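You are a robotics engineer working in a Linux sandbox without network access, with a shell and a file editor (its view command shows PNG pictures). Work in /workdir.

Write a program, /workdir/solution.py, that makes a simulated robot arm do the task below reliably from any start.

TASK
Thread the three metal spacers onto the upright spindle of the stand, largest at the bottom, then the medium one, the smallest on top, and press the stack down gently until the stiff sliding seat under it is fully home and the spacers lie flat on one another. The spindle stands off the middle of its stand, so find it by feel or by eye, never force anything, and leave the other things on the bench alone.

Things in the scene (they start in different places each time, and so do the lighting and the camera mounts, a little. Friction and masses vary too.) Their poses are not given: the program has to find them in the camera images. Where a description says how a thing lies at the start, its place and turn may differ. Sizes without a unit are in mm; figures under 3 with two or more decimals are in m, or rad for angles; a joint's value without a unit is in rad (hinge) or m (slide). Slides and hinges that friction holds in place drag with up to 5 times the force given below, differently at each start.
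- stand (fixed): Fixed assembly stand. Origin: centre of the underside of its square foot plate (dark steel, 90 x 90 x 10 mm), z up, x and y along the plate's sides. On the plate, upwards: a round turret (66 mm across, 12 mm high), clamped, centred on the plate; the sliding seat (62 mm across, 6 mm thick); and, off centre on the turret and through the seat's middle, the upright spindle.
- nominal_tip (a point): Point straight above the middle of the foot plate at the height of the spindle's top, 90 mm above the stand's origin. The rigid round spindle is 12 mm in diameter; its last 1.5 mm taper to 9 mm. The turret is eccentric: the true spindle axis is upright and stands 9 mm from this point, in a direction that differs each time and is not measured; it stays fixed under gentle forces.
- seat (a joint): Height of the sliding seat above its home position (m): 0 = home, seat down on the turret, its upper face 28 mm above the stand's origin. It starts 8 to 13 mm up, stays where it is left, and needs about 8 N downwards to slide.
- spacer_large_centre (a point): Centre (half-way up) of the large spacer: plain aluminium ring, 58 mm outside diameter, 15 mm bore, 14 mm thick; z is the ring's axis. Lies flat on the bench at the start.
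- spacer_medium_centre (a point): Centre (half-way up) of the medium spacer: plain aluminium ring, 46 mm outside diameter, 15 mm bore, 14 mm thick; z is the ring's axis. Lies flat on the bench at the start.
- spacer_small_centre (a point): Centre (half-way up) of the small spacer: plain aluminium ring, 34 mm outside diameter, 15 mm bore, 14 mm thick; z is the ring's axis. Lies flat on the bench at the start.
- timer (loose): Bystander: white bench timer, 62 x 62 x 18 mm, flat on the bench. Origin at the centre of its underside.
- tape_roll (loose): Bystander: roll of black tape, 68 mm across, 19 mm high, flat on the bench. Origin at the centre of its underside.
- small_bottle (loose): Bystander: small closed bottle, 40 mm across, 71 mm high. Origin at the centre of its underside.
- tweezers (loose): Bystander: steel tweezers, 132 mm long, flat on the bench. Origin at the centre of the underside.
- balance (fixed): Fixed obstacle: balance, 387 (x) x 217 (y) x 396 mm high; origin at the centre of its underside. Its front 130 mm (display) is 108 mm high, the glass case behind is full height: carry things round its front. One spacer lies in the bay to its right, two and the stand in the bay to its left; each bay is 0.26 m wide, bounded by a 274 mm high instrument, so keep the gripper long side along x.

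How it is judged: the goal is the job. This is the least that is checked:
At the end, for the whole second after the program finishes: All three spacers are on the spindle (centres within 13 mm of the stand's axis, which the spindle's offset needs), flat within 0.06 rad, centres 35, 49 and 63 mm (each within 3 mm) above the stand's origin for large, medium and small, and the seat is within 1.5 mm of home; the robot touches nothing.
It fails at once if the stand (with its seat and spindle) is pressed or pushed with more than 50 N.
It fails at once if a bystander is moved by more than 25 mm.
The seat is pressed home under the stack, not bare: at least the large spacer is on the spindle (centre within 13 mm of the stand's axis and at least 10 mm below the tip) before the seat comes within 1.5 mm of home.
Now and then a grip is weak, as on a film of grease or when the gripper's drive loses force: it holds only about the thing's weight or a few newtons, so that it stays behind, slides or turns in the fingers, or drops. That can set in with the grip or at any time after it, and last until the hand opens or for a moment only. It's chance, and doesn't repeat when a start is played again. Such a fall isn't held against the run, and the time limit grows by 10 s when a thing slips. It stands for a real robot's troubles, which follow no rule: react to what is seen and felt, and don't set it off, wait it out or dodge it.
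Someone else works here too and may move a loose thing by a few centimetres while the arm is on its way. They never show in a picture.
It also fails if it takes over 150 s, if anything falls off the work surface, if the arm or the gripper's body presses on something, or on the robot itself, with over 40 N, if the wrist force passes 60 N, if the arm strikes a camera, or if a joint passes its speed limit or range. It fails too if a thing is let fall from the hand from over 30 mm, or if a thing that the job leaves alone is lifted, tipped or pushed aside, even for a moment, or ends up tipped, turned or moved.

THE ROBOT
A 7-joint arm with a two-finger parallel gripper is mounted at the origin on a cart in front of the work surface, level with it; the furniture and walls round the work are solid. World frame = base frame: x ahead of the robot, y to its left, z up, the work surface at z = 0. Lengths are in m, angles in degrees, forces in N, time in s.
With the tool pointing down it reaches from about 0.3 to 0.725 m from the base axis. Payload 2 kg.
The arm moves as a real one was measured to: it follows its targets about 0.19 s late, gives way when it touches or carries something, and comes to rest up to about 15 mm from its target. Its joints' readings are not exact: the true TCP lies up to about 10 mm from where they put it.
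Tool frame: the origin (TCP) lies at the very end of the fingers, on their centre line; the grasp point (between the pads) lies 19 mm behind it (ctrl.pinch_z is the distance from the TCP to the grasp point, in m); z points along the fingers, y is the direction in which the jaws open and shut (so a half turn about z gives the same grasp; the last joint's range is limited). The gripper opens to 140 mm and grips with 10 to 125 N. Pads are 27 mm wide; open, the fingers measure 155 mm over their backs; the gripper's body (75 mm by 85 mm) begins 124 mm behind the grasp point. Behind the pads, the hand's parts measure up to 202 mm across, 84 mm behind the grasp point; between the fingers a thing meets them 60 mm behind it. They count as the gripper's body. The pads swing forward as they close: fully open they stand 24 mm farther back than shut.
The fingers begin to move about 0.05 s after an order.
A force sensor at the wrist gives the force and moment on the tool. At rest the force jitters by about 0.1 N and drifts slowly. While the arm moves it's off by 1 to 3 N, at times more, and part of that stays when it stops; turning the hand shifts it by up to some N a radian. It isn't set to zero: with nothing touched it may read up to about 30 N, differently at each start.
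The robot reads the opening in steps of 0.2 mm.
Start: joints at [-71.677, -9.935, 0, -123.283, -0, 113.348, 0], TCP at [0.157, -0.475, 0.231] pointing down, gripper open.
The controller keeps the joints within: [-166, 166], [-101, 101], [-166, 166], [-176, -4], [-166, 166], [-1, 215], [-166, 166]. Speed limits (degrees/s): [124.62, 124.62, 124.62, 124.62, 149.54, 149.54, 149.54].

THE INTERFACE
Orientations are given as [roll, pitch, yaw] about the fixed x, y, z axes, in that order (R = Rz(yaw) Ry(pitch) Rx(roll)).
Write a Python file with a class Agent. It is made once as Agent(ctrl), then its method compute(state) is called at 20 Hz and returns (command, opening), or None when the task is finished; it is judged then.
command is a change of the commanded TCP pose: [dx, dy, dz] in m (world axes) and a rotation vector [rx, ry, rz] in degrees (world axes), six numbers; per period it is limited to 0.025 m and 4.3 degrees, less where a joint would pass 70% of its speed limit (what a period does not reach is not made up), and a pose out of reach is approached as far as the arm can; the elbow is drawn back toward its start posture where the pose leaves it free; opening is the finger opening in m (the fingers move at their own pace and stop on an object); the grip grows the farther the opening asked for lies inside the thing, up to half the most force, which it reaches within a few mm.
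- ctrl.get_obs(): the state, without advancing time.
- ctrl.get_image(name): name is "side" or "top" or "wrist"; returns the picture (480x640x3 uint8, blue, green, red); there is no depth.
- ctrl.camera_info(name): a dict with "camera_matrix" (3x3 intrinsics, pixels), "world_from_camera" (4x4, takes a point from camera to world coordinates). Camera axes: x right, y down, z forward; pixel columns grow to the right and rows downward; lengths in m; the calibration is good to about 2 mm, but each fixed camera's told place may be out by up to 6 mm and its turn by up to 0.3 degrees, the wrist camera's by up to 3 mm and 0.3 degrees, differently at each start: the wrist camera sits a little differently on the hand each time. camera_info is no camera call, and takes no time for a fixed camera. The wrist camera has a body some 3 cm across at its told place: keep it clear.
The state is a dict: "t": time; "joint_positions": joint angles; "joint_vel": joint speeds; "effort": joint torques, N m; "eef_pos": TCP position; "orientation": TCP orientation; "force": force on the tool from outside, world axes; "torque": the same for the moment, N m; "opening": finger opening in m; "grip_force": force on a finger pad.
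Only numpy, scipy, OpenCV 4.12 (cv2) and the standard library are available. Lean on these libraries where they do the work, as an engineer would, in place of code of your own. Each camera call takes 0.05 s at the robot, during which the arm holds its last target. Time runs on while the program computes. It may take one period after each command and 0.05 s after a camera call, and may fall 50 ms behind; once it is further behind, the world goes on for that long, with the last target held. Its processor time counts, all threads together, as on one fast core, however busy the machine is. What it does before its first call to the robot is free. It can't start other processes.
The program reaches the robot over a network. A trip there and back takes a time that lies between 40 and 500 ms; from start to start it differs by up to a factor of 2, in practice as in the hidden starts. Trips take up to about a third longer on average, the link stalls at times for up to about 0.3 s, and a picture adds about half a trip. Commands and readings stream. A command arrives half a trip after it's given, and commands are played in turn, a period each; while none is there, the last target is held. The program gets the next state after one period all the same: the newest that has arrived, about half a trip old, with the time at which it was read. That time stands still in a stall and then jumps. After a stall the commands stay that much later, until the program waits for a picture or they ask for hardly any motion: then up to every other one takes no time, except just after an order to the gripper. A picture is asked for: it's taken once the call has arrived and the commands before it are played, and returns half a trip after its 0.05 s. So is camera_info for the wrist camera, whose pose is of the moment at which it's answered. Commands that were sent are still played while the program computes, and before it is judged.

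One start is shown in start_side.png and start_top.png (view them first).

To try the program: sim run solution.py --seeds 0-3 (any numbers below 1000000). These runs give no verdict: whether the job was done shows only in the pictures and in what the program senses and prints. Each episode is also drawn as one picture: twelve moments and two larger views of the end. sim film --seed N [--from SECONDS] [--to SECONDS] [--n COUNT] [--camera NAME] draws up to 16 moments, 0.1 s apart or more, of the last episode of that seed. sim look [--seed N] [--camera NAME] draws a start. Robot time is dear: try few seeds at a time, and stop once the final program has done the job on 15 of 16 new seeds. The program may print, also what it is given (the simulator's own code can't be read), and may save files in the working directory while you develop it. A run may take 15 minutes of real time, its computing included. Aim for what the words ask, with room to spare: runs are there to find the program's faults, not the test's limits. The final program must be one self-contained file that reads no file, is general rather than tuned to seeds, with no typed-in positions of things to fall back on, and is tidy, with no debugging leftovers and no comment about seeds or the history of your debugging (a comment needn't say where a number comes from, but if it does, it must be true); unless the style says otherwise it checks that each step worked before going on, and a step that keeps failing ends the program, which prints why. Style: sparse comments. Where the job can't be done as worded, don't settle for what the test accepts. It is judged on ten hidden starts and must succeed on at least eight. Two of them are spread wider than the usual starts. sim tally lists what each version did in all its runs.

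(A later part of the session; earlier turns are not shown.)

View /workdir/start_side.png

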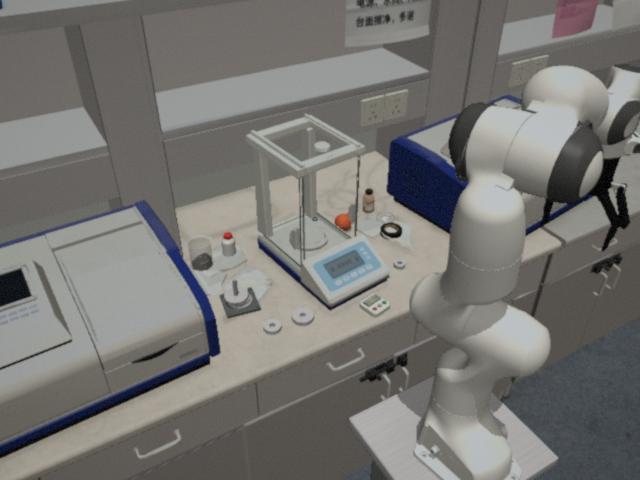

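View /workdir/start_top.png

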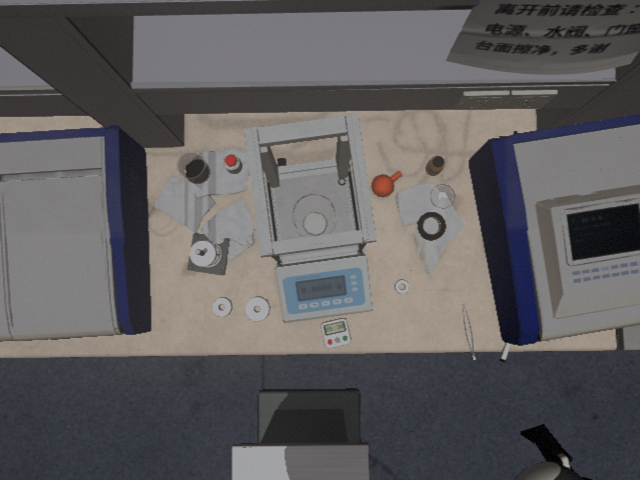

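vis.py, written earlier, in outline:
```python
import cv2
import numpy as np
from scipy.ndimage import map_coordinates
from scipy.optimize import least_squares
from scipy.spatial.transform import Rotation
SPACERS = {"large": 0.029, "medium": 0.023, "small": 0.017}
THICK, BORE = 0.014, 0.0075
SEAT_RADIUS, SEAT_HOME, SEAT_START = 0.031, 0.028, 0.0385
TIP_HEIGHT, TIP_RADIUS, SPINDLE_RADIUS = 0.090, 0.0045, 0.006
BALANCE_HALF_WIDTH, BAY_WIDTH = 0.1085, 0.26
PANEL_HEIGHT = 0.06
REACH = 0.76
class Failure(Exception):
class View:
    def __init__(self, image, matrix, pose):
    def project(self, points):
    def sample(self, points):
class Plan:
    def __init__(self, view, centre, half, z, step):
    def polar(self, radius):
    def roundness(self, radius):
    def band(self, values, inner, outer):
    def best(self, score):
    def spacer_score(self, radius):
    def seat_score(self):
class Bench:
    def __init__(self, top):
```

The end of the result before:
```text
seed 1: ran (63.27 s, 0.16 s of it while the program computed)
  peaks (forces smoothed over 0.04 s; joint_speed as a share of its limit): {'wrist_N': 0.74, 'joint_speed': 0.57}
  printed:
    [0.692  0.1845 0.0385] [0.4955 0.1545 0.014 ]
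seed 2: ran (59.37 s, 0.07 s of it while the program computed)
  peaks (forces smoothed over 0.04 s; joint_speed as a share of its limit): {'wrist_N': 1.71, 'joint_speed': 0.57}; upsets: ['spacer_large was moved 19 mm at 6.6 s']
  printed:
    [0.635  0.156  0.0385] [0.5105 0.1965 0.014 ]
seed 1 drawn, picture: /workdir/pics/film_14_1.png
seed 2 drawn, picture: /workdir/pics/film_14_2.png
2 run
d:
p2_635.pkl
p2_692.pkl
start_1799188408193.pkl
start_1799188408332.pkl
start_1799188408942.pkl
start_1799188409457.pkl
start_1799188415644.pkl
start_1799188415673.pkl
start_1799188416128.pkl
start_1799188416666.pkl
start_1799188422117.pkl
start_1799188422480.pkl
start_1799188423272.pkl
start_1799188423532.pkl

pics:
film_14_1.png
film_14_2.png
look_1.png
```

```bash
cd /workdir; cat > t2.py <<'E'
from vis import *
import pickle
np.set_printoptions(precision=2,suppress=True,linewidth=200)
for k,tag in enumerate((692,635)):
    log,pics=pickle.load(open('d/p2_%d.pkl'%tag,'rb'))
    ims=[p[1] for p in pics[1:]]
    cv2.imwrite('m%d.png'%k,np.vstack([np.hstack(ims[i:i+3]) for i in range(0,12,3)]))
    for st,p,yaw,op in log[::(8 if k else 24)]:
        R=Rotation.from_euler('xyz',st['orientation'],degrees=True)*Rotation.from_euler('xyz',[180,0,yaw],degrees=True).inv()
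        print('%.2f'%st['t'],p*1000,(st['eef_pos']-p)*1000,R.as_rotvec(degrees=True),st['force'],'%.1f'%(st['opening']*1000))
    for n,im,i,st,st2 in pics:
        if n=='wrist':
            T=np.eye(4);T[:3,:3]=Rotation.from_euler('xyz',st2['orientation'],degrees=True).as_matrix();T[:3,3]=st2['eef_pos']
            X=np.linalg.inv(T)@i['world_from_camera'];print(st['t'],st2['t'],X[:3,3]*1000,Rotation.from_matrix(X[:3,:3]).as_euler('xyz',degrees=True),st['joint_positions'])
E
python3 t2.py; python3 -c "import matplotlib"
```

View /workdir/m0.png

View /workdir/m1.png

```text
0.00 [ 157.49 -474.36  230.42] [-0.31 -0.27  0.  ] [0.08 0.03 0.03] [ 0.87 -5.65 -2.55] 140.0
1.78 [ 297.4  -353.9   230.13] [-115.84 -105.86   -3.29] [ 0.41  0.53 11.09] [-0.1  -5.76 -2.45] 79.9
2.98 [ 361.09 -272.75  226.19] [-16.45 -43.09   0.91] [-0.15  0.91  2.53] [ 0.14 -5.71 -2.7 ] 79.9
4.11 [371.56 -10.89 189.52] [  -5.48 -213.31   27.03] [0.62 1.43 1.02] [ 0.59 -6.36 -2.66] 79.9
5.39 [379.88 196.92 160.43] [  -8.58 -111.03   16.48] [-0.93  0.65  1.03] [-0.47 -5.92 -3.18] 79.9
6.58 [548.24 191.64 143.82] [-162.6     2.82   15.14] [-0.15  0.16  0.39] [-0.86 -5.89 -2.19] 79.9
7.78 [692.  184.5 130. ] [-64.71  -0.41   6.8 ] [ 0.87 -0.68 -0.36] [ 0.29 -6.58 -1.87] 79.9
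8.96 [692.  184.5 130. ] [-0.98 -3.99 -2.74] [-0.51 -0.58 -0.81] [-0.26 -5.83 -2.53] 79.9
12.94 [692.  184.5 110. ] [-0.49 -4.24 16.64] [-0.6  -0.53 -0.78] [ 0.06 -6.   -2.42] 79.9
14.13 [692.  184.5 110. ] [-4.46 -5.11 -1.72] [-0.9   0.68 -0.77] [ 0.08 -5.82 -2.56] 79.9
16.59 [694.  184.5 110. ] [-6.32 -5.78 -1.98] [-0.91  0.69 -0.78] [ 0.13 -5.94 -2.5 ] 79.9
17.77 [696.  184.5 110. ] [-7.55 -6.12 -1.32] [-0.89  0.62 -0.79] [-0.07 -5.95 -2.56] 79.9
18.97 [698.  184.5 110. ] [-7.05 -6.04 -1.16] [-0.83  0.45 -0.79] [ 0.17 -6.11 -2.54] 79.9
20.18 [696.  184.5 110. ] [-4.99 -5.22 -1.19] [-0.83  0.44 -0.75] [ 0.07 -6.23 -2.64] 79.9
21.31 [694.  184.5 110. ] [-3.12 -4.75 -1.21] [-0.83  0.44 -0.74] [ 0.17 -6.22 -2.53] 79.9
22.60 [692.  184.5 110. ] [-1.29 -4.12 -1.21] [-0.83  0.44 -0.71] [ 0.11 -6.02 -2.39] 79.9
23.80 [692.  186.5 110. ] [-1.81 -4.15 -1.22] [-0.82  0.44 -0.56] [ 0.24 -6.   -2.48] 79.9
24.99 [692.  188.5 110. ] [-2.28 -4.37 -1.22] [-0.81  0.45 -0.44] [ 0.28 -5.94 -2.62] 79.9
26.13 [692.  190.5 110. ] [-2.75 -4.65 -1.22] [-0.8   0.45 -0.31] [ 0.19 -6.15 -2.67] 79.9
27.42 [692.  188.5 110. ] [-2.24 -4.53 -1.23] [-0.87  0.43 -0.45] [ 0.31 -6.19 -2.64] 79.9
28.60 [692.  186.5 110. ] [-1.83 -4.13 -1.24] [-0.94  0.41 -0.57] [ 0.28 -6.24 -2.38] 79.9
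29.73 [692.  184.5 110. ] [-1.41 -3.71 -1.24] [-1.01  0.39 -0.67] [ 0.24 -5.88 -2.44] 79.9
30.88 [692.  184.5 112. ] [-1.41 -3.71 -3.24] [-1.01  0.4  -0.67] [ 0.34 -5.95 -2.26] 79.9
32.14 [692.  184.5 114. ] [-1.41 -3.71 -5.24] [-1.01  0.39 -0.67] [ 0.35 -5.95 -2.44] 79.9
33.41 [692.  184.5 116. ] [-1.41 -3.71 -7.24] [-1.01  0.4  -0.67] [ 0.15 -6.07 -2.15] 79.9
34.60 [692.  184.5 114. ] [-1.41 -3.71 -5.24] [-1.01  0.4  -0.67] [ 0.24 -5.94 -2.37] 79.9
35.81 [692.  184.5 112. ] [-1.41 -3.71 -3.24] [-1.01  0.4  -0.67] [ 0.19 -6.   -2.33] 79.9
36.98 [692.  184.5 110. ] [-1.41 -3.71 -1.24] [-1.01  0.4  -0.67] [ 0.16 -6.09 -2.32] 79.9
38.17 [536.   160.68 117.94] [141.94  17.65 -14.5 ] [-1.02  0.54 -0.59] [ 0.71 -5.96 -2.35] 79.9
39.38 [495.5 154.5 120. ] [ 4.59 -6.02 -2.72] [-1.14  1.06  0.9 ] [-0.27 -5.65 -2.43] 79.9
41.70 [495.5  154.5   90.48] [ 2.19 -6.52 26.17] [-1.09  0.93  0.9 ] [ 0.3  -5.89 -2.21] 79.9
42.95 [495.5 154.5  50. ] [-2.15 -6.46  0.62] [-0.86  0.79  0.94] [ 0.24 -5.89 -2.66] 79.9
46.18 [495.5 154.5  50. ] [-1.55 -6.16 -0.33] [-0.83  0.72  0.94] [ 0.09 -6.06 -2.22] 79.9
48.74 [495.5 154.5  50. ] [-1.57 -6.02 -0.32] [-0.83  0.72  0.95] [ 0.09 -5.99 -2.26] 58.1
51.18 [495.5 154.5  50. ] [-1.59 -5.93 -0.32] [-0.83  0.72  0.96] [ 0.07 -6.16 -2.13] 34.0
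52.33 [495.29 154.62  50.27] [-1.39 -6.03 -0.59] [-0.83  0.71  0.96] [ 0.17 -6.03 -1.98] 0.0
55.53 [425.06 196.95 143.3 ] [ 61.49 -33.22 -74.81] [-0.63 -0.09  0.91] [ 0.85 -6.54 -2.73] 0.0
56.75 [420. 200. 150.] [ 7.71 -1.68 -3.68] [ -0.51  -0.57 -38.67] [ 0.61 -6.01 -2.1 ] 0.0
57.94 [420. 200. 150.] [ 4.79  3.88 -3.91] [  0.18   0.28 -70.56] [ 1.98 -3.03 -2.25] 0.0
59.12 [420. 200. 150.] [ 4.57  4.18 -4.21] [  0.3    0.21 -15.66] [-1.22 -0.41 -1.9 ] 0.0
60.31 [420. 200. 150.] [ 4.52  4.42 -4.05] [ 0.21  0.1  -5.53] [-1.59 -0.61 -2.67] 0.0
10.4 10.875 [ -76.3    -9.34 -222.42] [-13.08   0.07 -89.99] [ 10.99  32.64   5.17 -81.04  -3.83 113.87 107.66]
15.1333 15.6167 [ -76.3    -9.33 -222.42] [-13.08   0.07 -89.99] [ 12.92  34.1    2.64 -81.04  -2.38 114.18 106.88]
40.9167 41.35 [ -76.3    -9.33 -222.42] [-13.08   0.07 -89.99] [  16.29    1.1     0.69 -128.     -1.01  127.89  106.71]
44.675 45.1 [ -76.3    -9.33 -222.42] [-13.08   0.07 -89.99] [  16.31    6.72    0.69 -132.2    -1.    137.99  106.81]
47.9917 48.5167 [ -76.3    -9.34 -222.43] [-13.07   0.07 -89.99] [  16.33    6.72    0.69 -132.2    -1.    138.    106.82]
50.6167 51.1 [ -76.3    -9.34 -222.43] [-13.08   0.07 -89.99] [  16.34    6.72    0.69 -132.2    -1.    138.    106.82]
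53.15 53.65 [ -76.29   -9.34 -222.42] [-13.08   0.07 -89.99] [  16.34    6.72    0.69 -132.2    -1.    138.    106.82]
0.00 [ 157.49 -474.36  230.42] [-0.31 -0.27  0.  ] [0.08 0.03 0.03] [-0.23 -2.14 -8.5 ] 140.0
0.78 [ 181.48 -453.71  230.37] [-24.3  -20.92   0.05] [0.08 0.02 2.19] [-0.07 -2.42 -8.98] 130.1
1.18 [ 234.92 -407.7   230.26] [-69.7  -62.74  -1.33] [0.22 0.21 6.6 ] [-1.39 -3.19 -8.79] 79.9
1.52 [ 297.4  -353.9   230.13] [-94.48 -89.59  -3.52] [0.38 0.78 9.49] [ 0.01 -2.42 -9.6 ] 79.9
2.00 [ 345.06 -312.87  230.03] [-73.19 -71.13  -2.08] [0.11 0.77 7.95] [-1.5  -1.78 -8.81] 79.9
2.38 [ 360.01 -299.66  229.95] [-34.75 -36.27  -2.26] [-0.07  0.81  4.58] [-0.64 -2.14 -8.61] 79.9
2.77 [ 361.09 -272.75  226.19] [ -7.53 -33.09   0.76] [-0.2   0.94  1.46] [-0.06 -1.7  -8.96] 79.9
3.20 [ 363.71 -207.33  217.03] [ -3.29 -87.79   8.99] [-0.05  0.93  0.89] [-0.67 -3.47 -8.15] 79.9
3.60 [ 367.41 -114.7   204.06] [  -2.4  -131.36   14.78] [0.5  1.37 0.99] [-0.56 -3.16 -8.08] 79.9
3.98 [371.56 -10.89 189.52] [  -3.21 -155.36   20.27] [0.71 1.67 1.12] [-0.21 -2.2  -8.45] 79.9
4.40 [375.45  86.16 175.94] [  -4.91 -143.1    19.8 ] [0.34 1.81 1.19] [-1.22 -2.66 -8.89] 79.9
4.73 [378.39 159.67 165.65] [  -6.56 -131.93   18.64] [-0.24  1.44  1.15] [ 0.75 -2.74 -7.6 ] 79.9
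5.19 [379.88 196.92 160.43] [-10.62 -85.49  10.05] [-1.21  0.49  1.02] [-0.42 -2.81 -9.21] 79.9
5.52 [389.71 198.33 158.86] [-18.   -41.71   5.47] [-0.5   0.24  0.56] [-1.4  -2.47 -8.17] 79.9
6.00 [440.88 189.49 152.84] [-68.6    7.38   5.34] [-0.01  0.55  0.44] [-0.62 -2.21 -8.65] 79.9
6.38 [517.5  176.27 143.82] [-126.97   15.3    14.63] [-0.13  0.12  0.38] [-1.12 -1.94 -8.68] 79.9
6.80 [590.3  163.71 135.26] [-138.97   15.08   18.7 ] [-0.08 -0.15  0.4 ] [ 0.48 -1.84 -8.6 ] 79.9
7.18 [631.48 156.61 130.41] [-103.9    11.09   14.22] [ 0.42 -0.46  0.13] [-0.16 -2.71 -8.24] 79.9
7.54 [635. 156. 130.] [-43.76   4.26   4.05] [ 0.79 -0.69 -0.78] [-0.19 -2.44 -8.49] 79.9
8.01 [635. 156. 130.] [-4.86  0.65 -3.1 ] [ 0.83 -0.35 -1.21] [-0.17 -2.56 -8.24] 79.9
8.39 [635. 156. 130.] [-2.16  0.23 -2.75] [ 0.34 -0.43 -1.02] [-0.36 -2.44 -8.56] 79.9
8.79 [635. 156. 130.] [-1.33 -2.13 -3.07] [-0.15 -0.54 -0.89] [-0.39 -2.55 -8.37] 79.9
9.13 [635. 156. 130.] [-0.77 -3.64 -3.24] [-0.5  -0.62 -0.79] [-0.41 -2.55 -8.74] 79.9
11.57 [635. 156. 120.] [-0.3  -4.51  6.5 ] [-0.72 -0.65 -0.73] [-0.6  -2.62 -8.61] 79.9
11.96 [635. 156. 110.] [-0.32 -4.57 16.41] [-0.72 -0.64 -0.74] [-0.51 -2.5  -8.23] 79.9
12.39 [635. 156. 110.] [-4.51 -5.49  1.14] [-1.01  0.56 -0.72] [-0.34 -2.41 -8.6 ] 79.9
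12.83 [635. 156. 110.] [-4.55 -5.44 -1.39] [-1.02  0.65 -0.72] [-0.34 -2.46 -8.29] 79.9
13.14 [635. 156. 110.] [-4.54 -5.42 -1.48] [-1.02  0.65 -0.72] [-0.37 -2.59 -8.36] 79.9
14.44 [637. 156. 110.] [-6.53 -5.44 -1.64] [-1.03  0.66 -0.71] [-0.3  -2.56 -8.35] 79.9
14.85 [637. 156. 110.] [-6.45 -5.66 -1.65] [-1.03  0.66 -0.72] [-0.52 -2.55 -8.48] 79.9
15.28 [637. 156. 110.] [-6.36 -5.94 -1.69] [-1.02  0.66 -0.72] [-0.53 -2.48 -8.44] 79.9
15.72 [639. 156. 110.] [-8.37 -5.9  -1.72] [-1.02  0.66 -0.72] [-0.38 -2.58 -8.32] 79.9
16.10 [639. 156. 110.] [-8.03 -6.14 -1.49] [-1.02  0.63 -0.72] [-0.6  -2.31 -8.3 ] 79.9
16.51 [639. 156. 110.] [-7.63 -6.27 -1.17] [-1.    0.59 -0.72] [-0.35 -2.48 -8.32] 79.9
16.79 [641. 156. 110.] [-9.65 -6.23 -1.18] [-1.01  0.59 -0.72] [-0.29 -2.5  -8.44] 79.9
17.27 [641. 156. 110.] [-9.18 -6.23 -1.01] [-1.    0.56 -0.72] [-0.44 -2.4  -8.42] 79.9
17.71 [641. 156. 110.] [-7.36 -6.21 -1.06] [-0.97  0.47 -0.73] [-0.31 -2.77 -8.73] 79.9
18.12 [639. 156. 110.] [-5.29 -6.12 -1.02] [-0.97  0.46 -0.73] [-0.35 -2.55 -8.56] 79.9
18.48 [639. 156. 110.] [-5.35 -5.89 -1.03] [-0.96  0.47 -0.71] [-0.4  -2.41 -8.61] 79.9
18.86 [639. 156. 110.] [-5.42 -5.6  -1.03] [-0.96  0.47 -0.7 ] [-0.44 -2.4  -8.45] 79.9
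19.32 [637. 156. 110.] [-3.42 -5.64 -1.04] [-0.97  0.47 -0.72] [-0.37 -2.4  -8.36] 79.9
19.62 [637. 156. 110.] [-3.45 -5.53 -1.04] [-0.96  0.47 -0.72] [-0.57 -2.59 -8.75] 79.9
20.09 [637. 156. 110.] [-3.54 -5.13 -1.04] [-0.96  0.47 -0.69] [-0.53 -2.47 -8.45] 79.9
20.51 [635. 156. 110.] [-1.54 -5.16 -1.05] [-0.96  0.47 -0.7 ] [-0.52 -2.43 -8.6 ] 79.9
20.91 [635. 156. 110.] [-1.62 -4.83 -1.05] [-0.96  0.47 -0.68] [-0.62 -2.57 -8.48] 79.9
21.31 [635. 156. 110.] [-1.66 -4.66 -1.05] [-0.96  0.47 -0.67] [-0.51 -2.44 -8.56] 79.9
21.70 [635. 158. 110.] [-1.66 -6.68 -1.05] [-0.96  0.47 -0.68] [-0.44 -2.48 -8.42] 79.9
22.11 [635. 158. 110.] [-1.94 -5.52 -1.05] [-0.95  0.47 -0.59] [-0.42 -2.56 -8.45] 79.9
22.49 [635. 158. 110.] [-2.12 -4.75 -1.05] [-0.95  0.47 -0.52] [-0.44 -2.57 -8.35] 79.9
22.92 [635. 160. 110.] [-2.11 -6.83 -1.06] [-0.95  0.47 -0.54] [-0.46 -2.45 -8.42] 79.9
23.30 [635. 160. 110.] [-2.38 -5.72 -1.05] [-0.93  0.48 -0.45] [-0.45 -2.47 -8.36] 79.9
23.69 [635. 160. 110.] [-2.57 -4.93 -1.06] [-0.93  0.48 -0.38] [-0.61 -2.66 -8.35] 79.9
24.07 [635. 162. 110.] [-2.56 -6.99 -1.06] [-0.93  0.48 -0.39] [-0.61 -2.65 -8.43] 79.9
24.51 [635. 162. 110.] [-2.81 -5.98 -1.06] [-0.92  0.48 -0.32] [-0.45 -2.77 -8.45] 79.9
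24.84 [635. 162. 110.] [-3.03 -5.07 -1.06] [-0.91  0.48 -0.24] [-0.48 -2.65 -8.34] 79.9
25.30 [635. 160. 110.] [-3.01 -3.15 -1.06] [-0.91  0.48 -0.25] [-0.41 -2.72 -8.44] 79.9
25.62 [635. 160. 110.] [-2.91 -3.59 -1.06] [-0.93  0.48 -0.29] [-0.55 -2.47 -8.33] 79.9
26.11 [635. 160. 110.] [-2.57 -4.96 -1.07] [-0.96  0.47 -0.4 ] [-0.49 -2.67 -8.39] 79.9
26.37 [635. 158. 110.] [-2.57 -2.95 -1.07] [-0.96  0.47 -0.4 ] [-0.44 -2.66 -8.56] 79.9
26.92 [635. 158. 110.] [-2.4  -3.66 -1.07] [-0.99  0.46 -0.46] [-0.65 -2.65 -8.49] 79.9
27.29 [635. 158. 110.] [-2.18 -4.57 -1.07] [-1.01  0.46 -0.53] [-0.49 -2.49 -8.37] 79.9
27.70 [635. 156. 110.] [-2.18 -2.57 -1.07] [-1.01  0.46 -0.53] [-0.6  -2.74 -8.38] 79.9
28.08 [635. 156. 110.] [-2.09 -2.94 -1.07] [-1.03  0.45 -0.56] [-0.53 -2.39 -8.33] 79.9
28.50 [635. 156. 110.] [-1.8  -4.13 -1.07] [-1.06  0.45 -0.66] [-0.52 -2.42 -8.27] 79.9
28.88 [635. 156. 112.] [-1.8  -4.13 -3.07] [-1.06  0.45 -0.66] [-0.49 -2.43 -8.48] 79.9
29.29 [635. 156. 112.] [-1.8  -4.13 -3.07] [-1.06  0.45 -0.66] [-0.53 -2.5  -8.37] 79.9
29.72 [635. 156. 112.] [-1.8  -4.13 -3.07] [-1.06  0.45 -0.66] [-0.63 -2.36 -8.45] 79.9
30.09 [635. 156. 114.] [-1.8  -4.13 -5.07] [-1.06  0.45 -0.66] [-0.63 -2.47 -8.37] 79.9
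30.49 [635. 156. 114.] [-1.8  -4.13 -5.07] [-1.06  0.45 -0.66] [-0.53 -2.58 -8.5 ] 79.9
30.88 [635. 156. 114.] [-1.8  -4.13 -5.07] [-1.06  0.45 -0.66] [-0.34 -2.42 -8.43] 79.9
31.32 [635. 156. 116.] [-1.8  -4.13 -7.07] [-1.06  0.45 -0.66] [-0.46 -2.64 -8.49] 79.9
31.68 [635. 156. 116.] [-1.79 -4.13 -7.06] [-1.06  0.45 -0.66] [-0.53 -2.43 -8.24] 79.9
32.12 [635. 156. 116.] [-1.72 -4.11 -6.99] [-1.06  0.44 -0.66] [-0.64 -2.4  -8.52] 79.9
32.48 [635. 156. 114.] [-1.72 -4.11 -4.99] [-1.06  0.44 -0.66] [-0.43 -2.38 -8.37] 79.9
32.91 [635. 156. 114.] [-1.72 -4.11 -4.99] [-1.06  0.44 -0.66] [-0.64 -2.5  -8.45] 79.9
33.31 [635. 156. 114.] [-1.72 -4.11 -4.99] [-1.06  0.44 -0.66] [-0.51 -2.52 -8.45] 79.9
33.71 [635. 156. 112.] [-1.72 -4.11 -2.99] [-1.06  0.44 -0.66] [-0.51 -2.52 -8.32] 79.9
34.05 [635. 156. 112.] [-1.72 -4.11 -2.99] [-1.06  0.44 -0.66] [-0.55 -2.45 -8.46] 79.9
34.47 [635. 156. 112.] [-1.72 -4.11 -2.99] [-1.06  0.44 -0.66] [-0.42 -2.37 -8.42] 79.9
34.87 [635. 156. 110.] [-1.72 -4.11 -0.99] [-1.06  0.44 -0.66] [-0.51 -2.43 -8.43] 79.9
35.31 [635. 156. 110.] [-1.72 -4.11 -0.99] [-1.06  0.44 -0.66] [-0.51 -2.49 -8.4 ] 79.9
35.70 [635. 156. 110.] [-1.72 -4.11 -0.99] [-1.06  0.44 -0.66] [-0.63 -2.45 -8.38] 79.9
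36.11 [626.66 158.71 110.67] [ 6.62 -6.82 -1.66] [-1.06  0.44 -0.66] [-0.64 -2.25 -8.44] 79.9
36.50 [585.69 172.04 113.96] [ 47.47 -20.14  -5.06] [-1.06  0.45 -0.65] [-0.27 -2.57 -8.45] 79.9
36.90 [536.16 188.15 117.94] [ 77.75 -27.11 -12.75] [-1.06  0.9   0.43] [-0.01 -2.52 -9.16] 79.9
37.28 [510.84 196.39 119.97] [ 61.86 -20.21  -9.23] [-1.01  1.    0.92] [ 0.55 -3.18 -8.33] 79.9
37.59 [510.5 196.5 120. ] [26.08 -8.66 -6.25] [-1.06  1.08  0.97] [-0.37 -2.85 -8.13] 79.9
38.08 [510.5 196.5 120. ] [ 2.99 -5.3  -3.34] [-1.11  0.87  0.93] [-0.44 -2.59 -8.32] 79.9
38.52 [510.5 196.5 120. ] [ 2.72 -5.39 -3.83] [-1.1   0.85  0.93] [-0.3  -2.53 -8.58] 79.9
38.92 [510.5  196.5  119.57] [ 2.68 -5.24 -3.4 ] [-1.09  0.85  0.94] [-0.29 -2.42 -8.47] 79.9
40.33 [510.5  196.5   90.48] [ 2.5  -4.76 25.69] [-1.09  0.85  0.96] [-0.42 -2.55 -8.62] 79.9
40.73 [510.5  196.5   53.81] [ 0.37 -5.43 52.36] [-0.95  0.53  0.97] [-0.27 -2.28 -7.4 ] 79.9
41.10 [510.5 196.5  50. ] [-2.28 -5.72 18.71] [-0.82  0.62  0.97] [-0.93 -2.31 -9.03] 79.9
41.53 [510.5 196.5  50. ] [-1.85 -5.39 -0.63] [-0.79  0.75  0.96] [-0.25 -2.73 -8.31] 79.9
41.89 [510.5 196.5  50. ] [-1.56 -5.27 -0.56] [-0.8   0.69  0.97] [-0.59 -2.47 -8.65] 79.9
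42.30 [510.5 196.5  50. ] [-1.52 -5.36 -0.56] [-0.81  0.69  0.97] [-0.46 -2.49 -8.33] 79.9
43.99 [510.5 196.5  50. ] [-1.48 -5.45 -0.56] [-0.84  0.68  0.97] [-0.41 -2.44 -8.39] 79.9
44.43 [510.5 196.5  50. ] [-1.45 -5.47 -0.56] [-0.84  0.67  0.97] [-0.56 -2.47 -8.5 ] 58.1
44.84 [510.5 196.5  50. ] [-1.44 -5.51 -0.56] [-0.85  0.67  0.97] [-0.56 -2.52 -8.55] 58.1
46.13 [510.5 196.5  50. ] [-1.41 -5.58 -0.56] [-0.87  0.66  0.97] [-0.61 -2.33 -8.4 ] 58.1
46.53 [510.5 196.5  50. ] [-1.4  -5.59 -0.56] [-0.87  0.66  0.97] [-0.43 -2.59 -8.51] 34.0
46.90 [510.5 196.5  50. ] [-1.4  -5.59 -0.56] [-0.87  0.66  0.97] [-0.44 -2.41 -8.42] 34.0
48.15 [510.5 196.5  50. ] [-1.4  -5.59 -0.56] [-0.87  0.66  0.96] [-0.47 -2.6  -8.49] 34.0
48.55 [510.5 196.5  50. ] [-1.4  -5.59 -0.56] [-0.87  0.66  0.96] [-0.37 -2.42 -8.33] 1.1
48.97 [510.5 196.5  50. ] [-1.4  -5.59 -0.56] [-0.87  0.66  0.95] [-0.53 -2.41 -8.5 ] 0.0
49.37 [510.25 196.51  50.27] [-1.16 -5.6  -0.84] [-0.87  0.66  0.95] [-0.35 -2.42 -8.6 ] 0.0
51.17 [491.85 197.22  70.61] [ 17.25  -6.31 -21.18] [-0.87  0.66  0.95] [-0.42 -2.4  -8.57] 0.0
51.57 [455.84 198.61 110.4 ] [ 52.39  -5.46 -58.67] [-0.81  0.47  0.97] [-0.11 -2.35 -9.01] 0.0
51.97 [426.06 199.77 143.3 ] [ 60.18  -2.96 -59.56] [-0.7  -0.1   0.93] [-0.36 -1.8  -7.6 ] 0.0
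52.30 [420. 200. 150.] [ 35.46  -2.16 -29.61] [-0.71 -0.15 -0.21] [-0.94 -2.2  -8.51] 0.0
52.77 [420. 200. 150.] [10.48 -3.14 -3.17] [ -0.59  -0.49 -13.63] [-0.91 -2.51 -8.47] 0.0
53.17 [420. 200. 150.] [ 6.92 -0.96 -3.84] [ -0.57  -0.52 -35.02] [-0.43 -2.12 -8.18] 0.0
53.52 [420. 200. 150.] [ 6.34  0.28 -3.82] [ -0.33  -0.43 -53.02] [-0.18 -2.27 -8.96] 0.0
53.98 [420. 200. 150.] [ 5.32  2.36 -3.91] [ -0.02  -0.01 -55.61] [-0.58 -2.02 -8.35] 0.0
54.36 [420. 200. 150.] [ 4.54  3.81 -4.1 ] [  0.15   0.28 -58.98] [-0.56 -1.46 -8.56] 0.0
54.73 [420. 200. 150.] [ 4.46  3.83 -4.34] [  0.16   0.29 -51.23] [-1.01 -0.42 -8.71] 0.0
55.15 [420. 200. 150.] [ 4.46  3.97 -4.21] [  0.24   0.25 -29.01] [-2.82 -1.35 -8.35] 0.0
55.58 [420. 200. 150.] [ 4.43  4.09 -4.18] [  0.29   0.21 -10.01] [-1.22 -1.06 -8.96] 0.0
55.86 [420. 200. 150.] [ 4.43  4.09 -4.18] [ 0.3   0.2  -6.14] [-1.87 -0.84 -8.02] 0.0
56.38 [420. 200. 150.] [ 4.19  4.64 -4.11] [ 0.25  0.16 -5.56] [-1.69 -0.78 -8.55] 0.0
56.71 [420. 200. 150.] [ 4.61  3.93 -3.94] [ 0.13  0.08 -5.5 ] [-1.84 -0.71 -8.55] 0.0
57.18 [420. 200. 150.] [ 5.07  3.13 -3.76] [-0.02 -0.03 -5.44] [-1.98 -0.79 -8.76] 0.0
10.05 10.325 [ -76.3    -9.33 -222.42] [-13.08   0.07 -89.99] [  8.76  20.76   5.71 -99.69  -3.34 120.75 106.53]
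14.0167 14.3083 [ -76.3    -9.33 -222.42] [-13.08   0.07 -89.99] [ 11.18  22.34   2.99 -99.68  -2.29 121.08 105.87]
39.6167 39.9333 [ -76.3    -9.33 -222.42] [-13.08   0.07 -89.99] [  18.78    5.64    2.13 -122.24   -1.16  126.69  110.64]
42.9667 43.2583 [ -76.3    -9.33 -222.42] [-13.08   0.07 -89.99] [  19.52   10.82    1.33 -126.48   -1.15  136.36  110.7 ]
45.5917 45.925 [ -76.3    -9.33 -222.42] [-13.08   0.07 -89.99] [  19.7    10.82    1.14 -126.48   -1.15  136.37  110.7 ]
47.7167 48.0333 [ -76.3    -9.33 -222.42] [-13.07   0.07 -89.99] [  19.82   10.82    1.03 -126.48   -1.13  136.37  110.7 ]
49.875 50.2083 [ -76.3    -9.33 -222.42] [-13.08   0.07 -89.99] [  19.89   10.82    0.96 -126.48   -1.12  136.37  110.7 ]
Traceback (most recent call last):
  File "<string>", line 1, in <module>
    import matplotlib
ModuleNotFoundError: No module named 'matplotlib'
```

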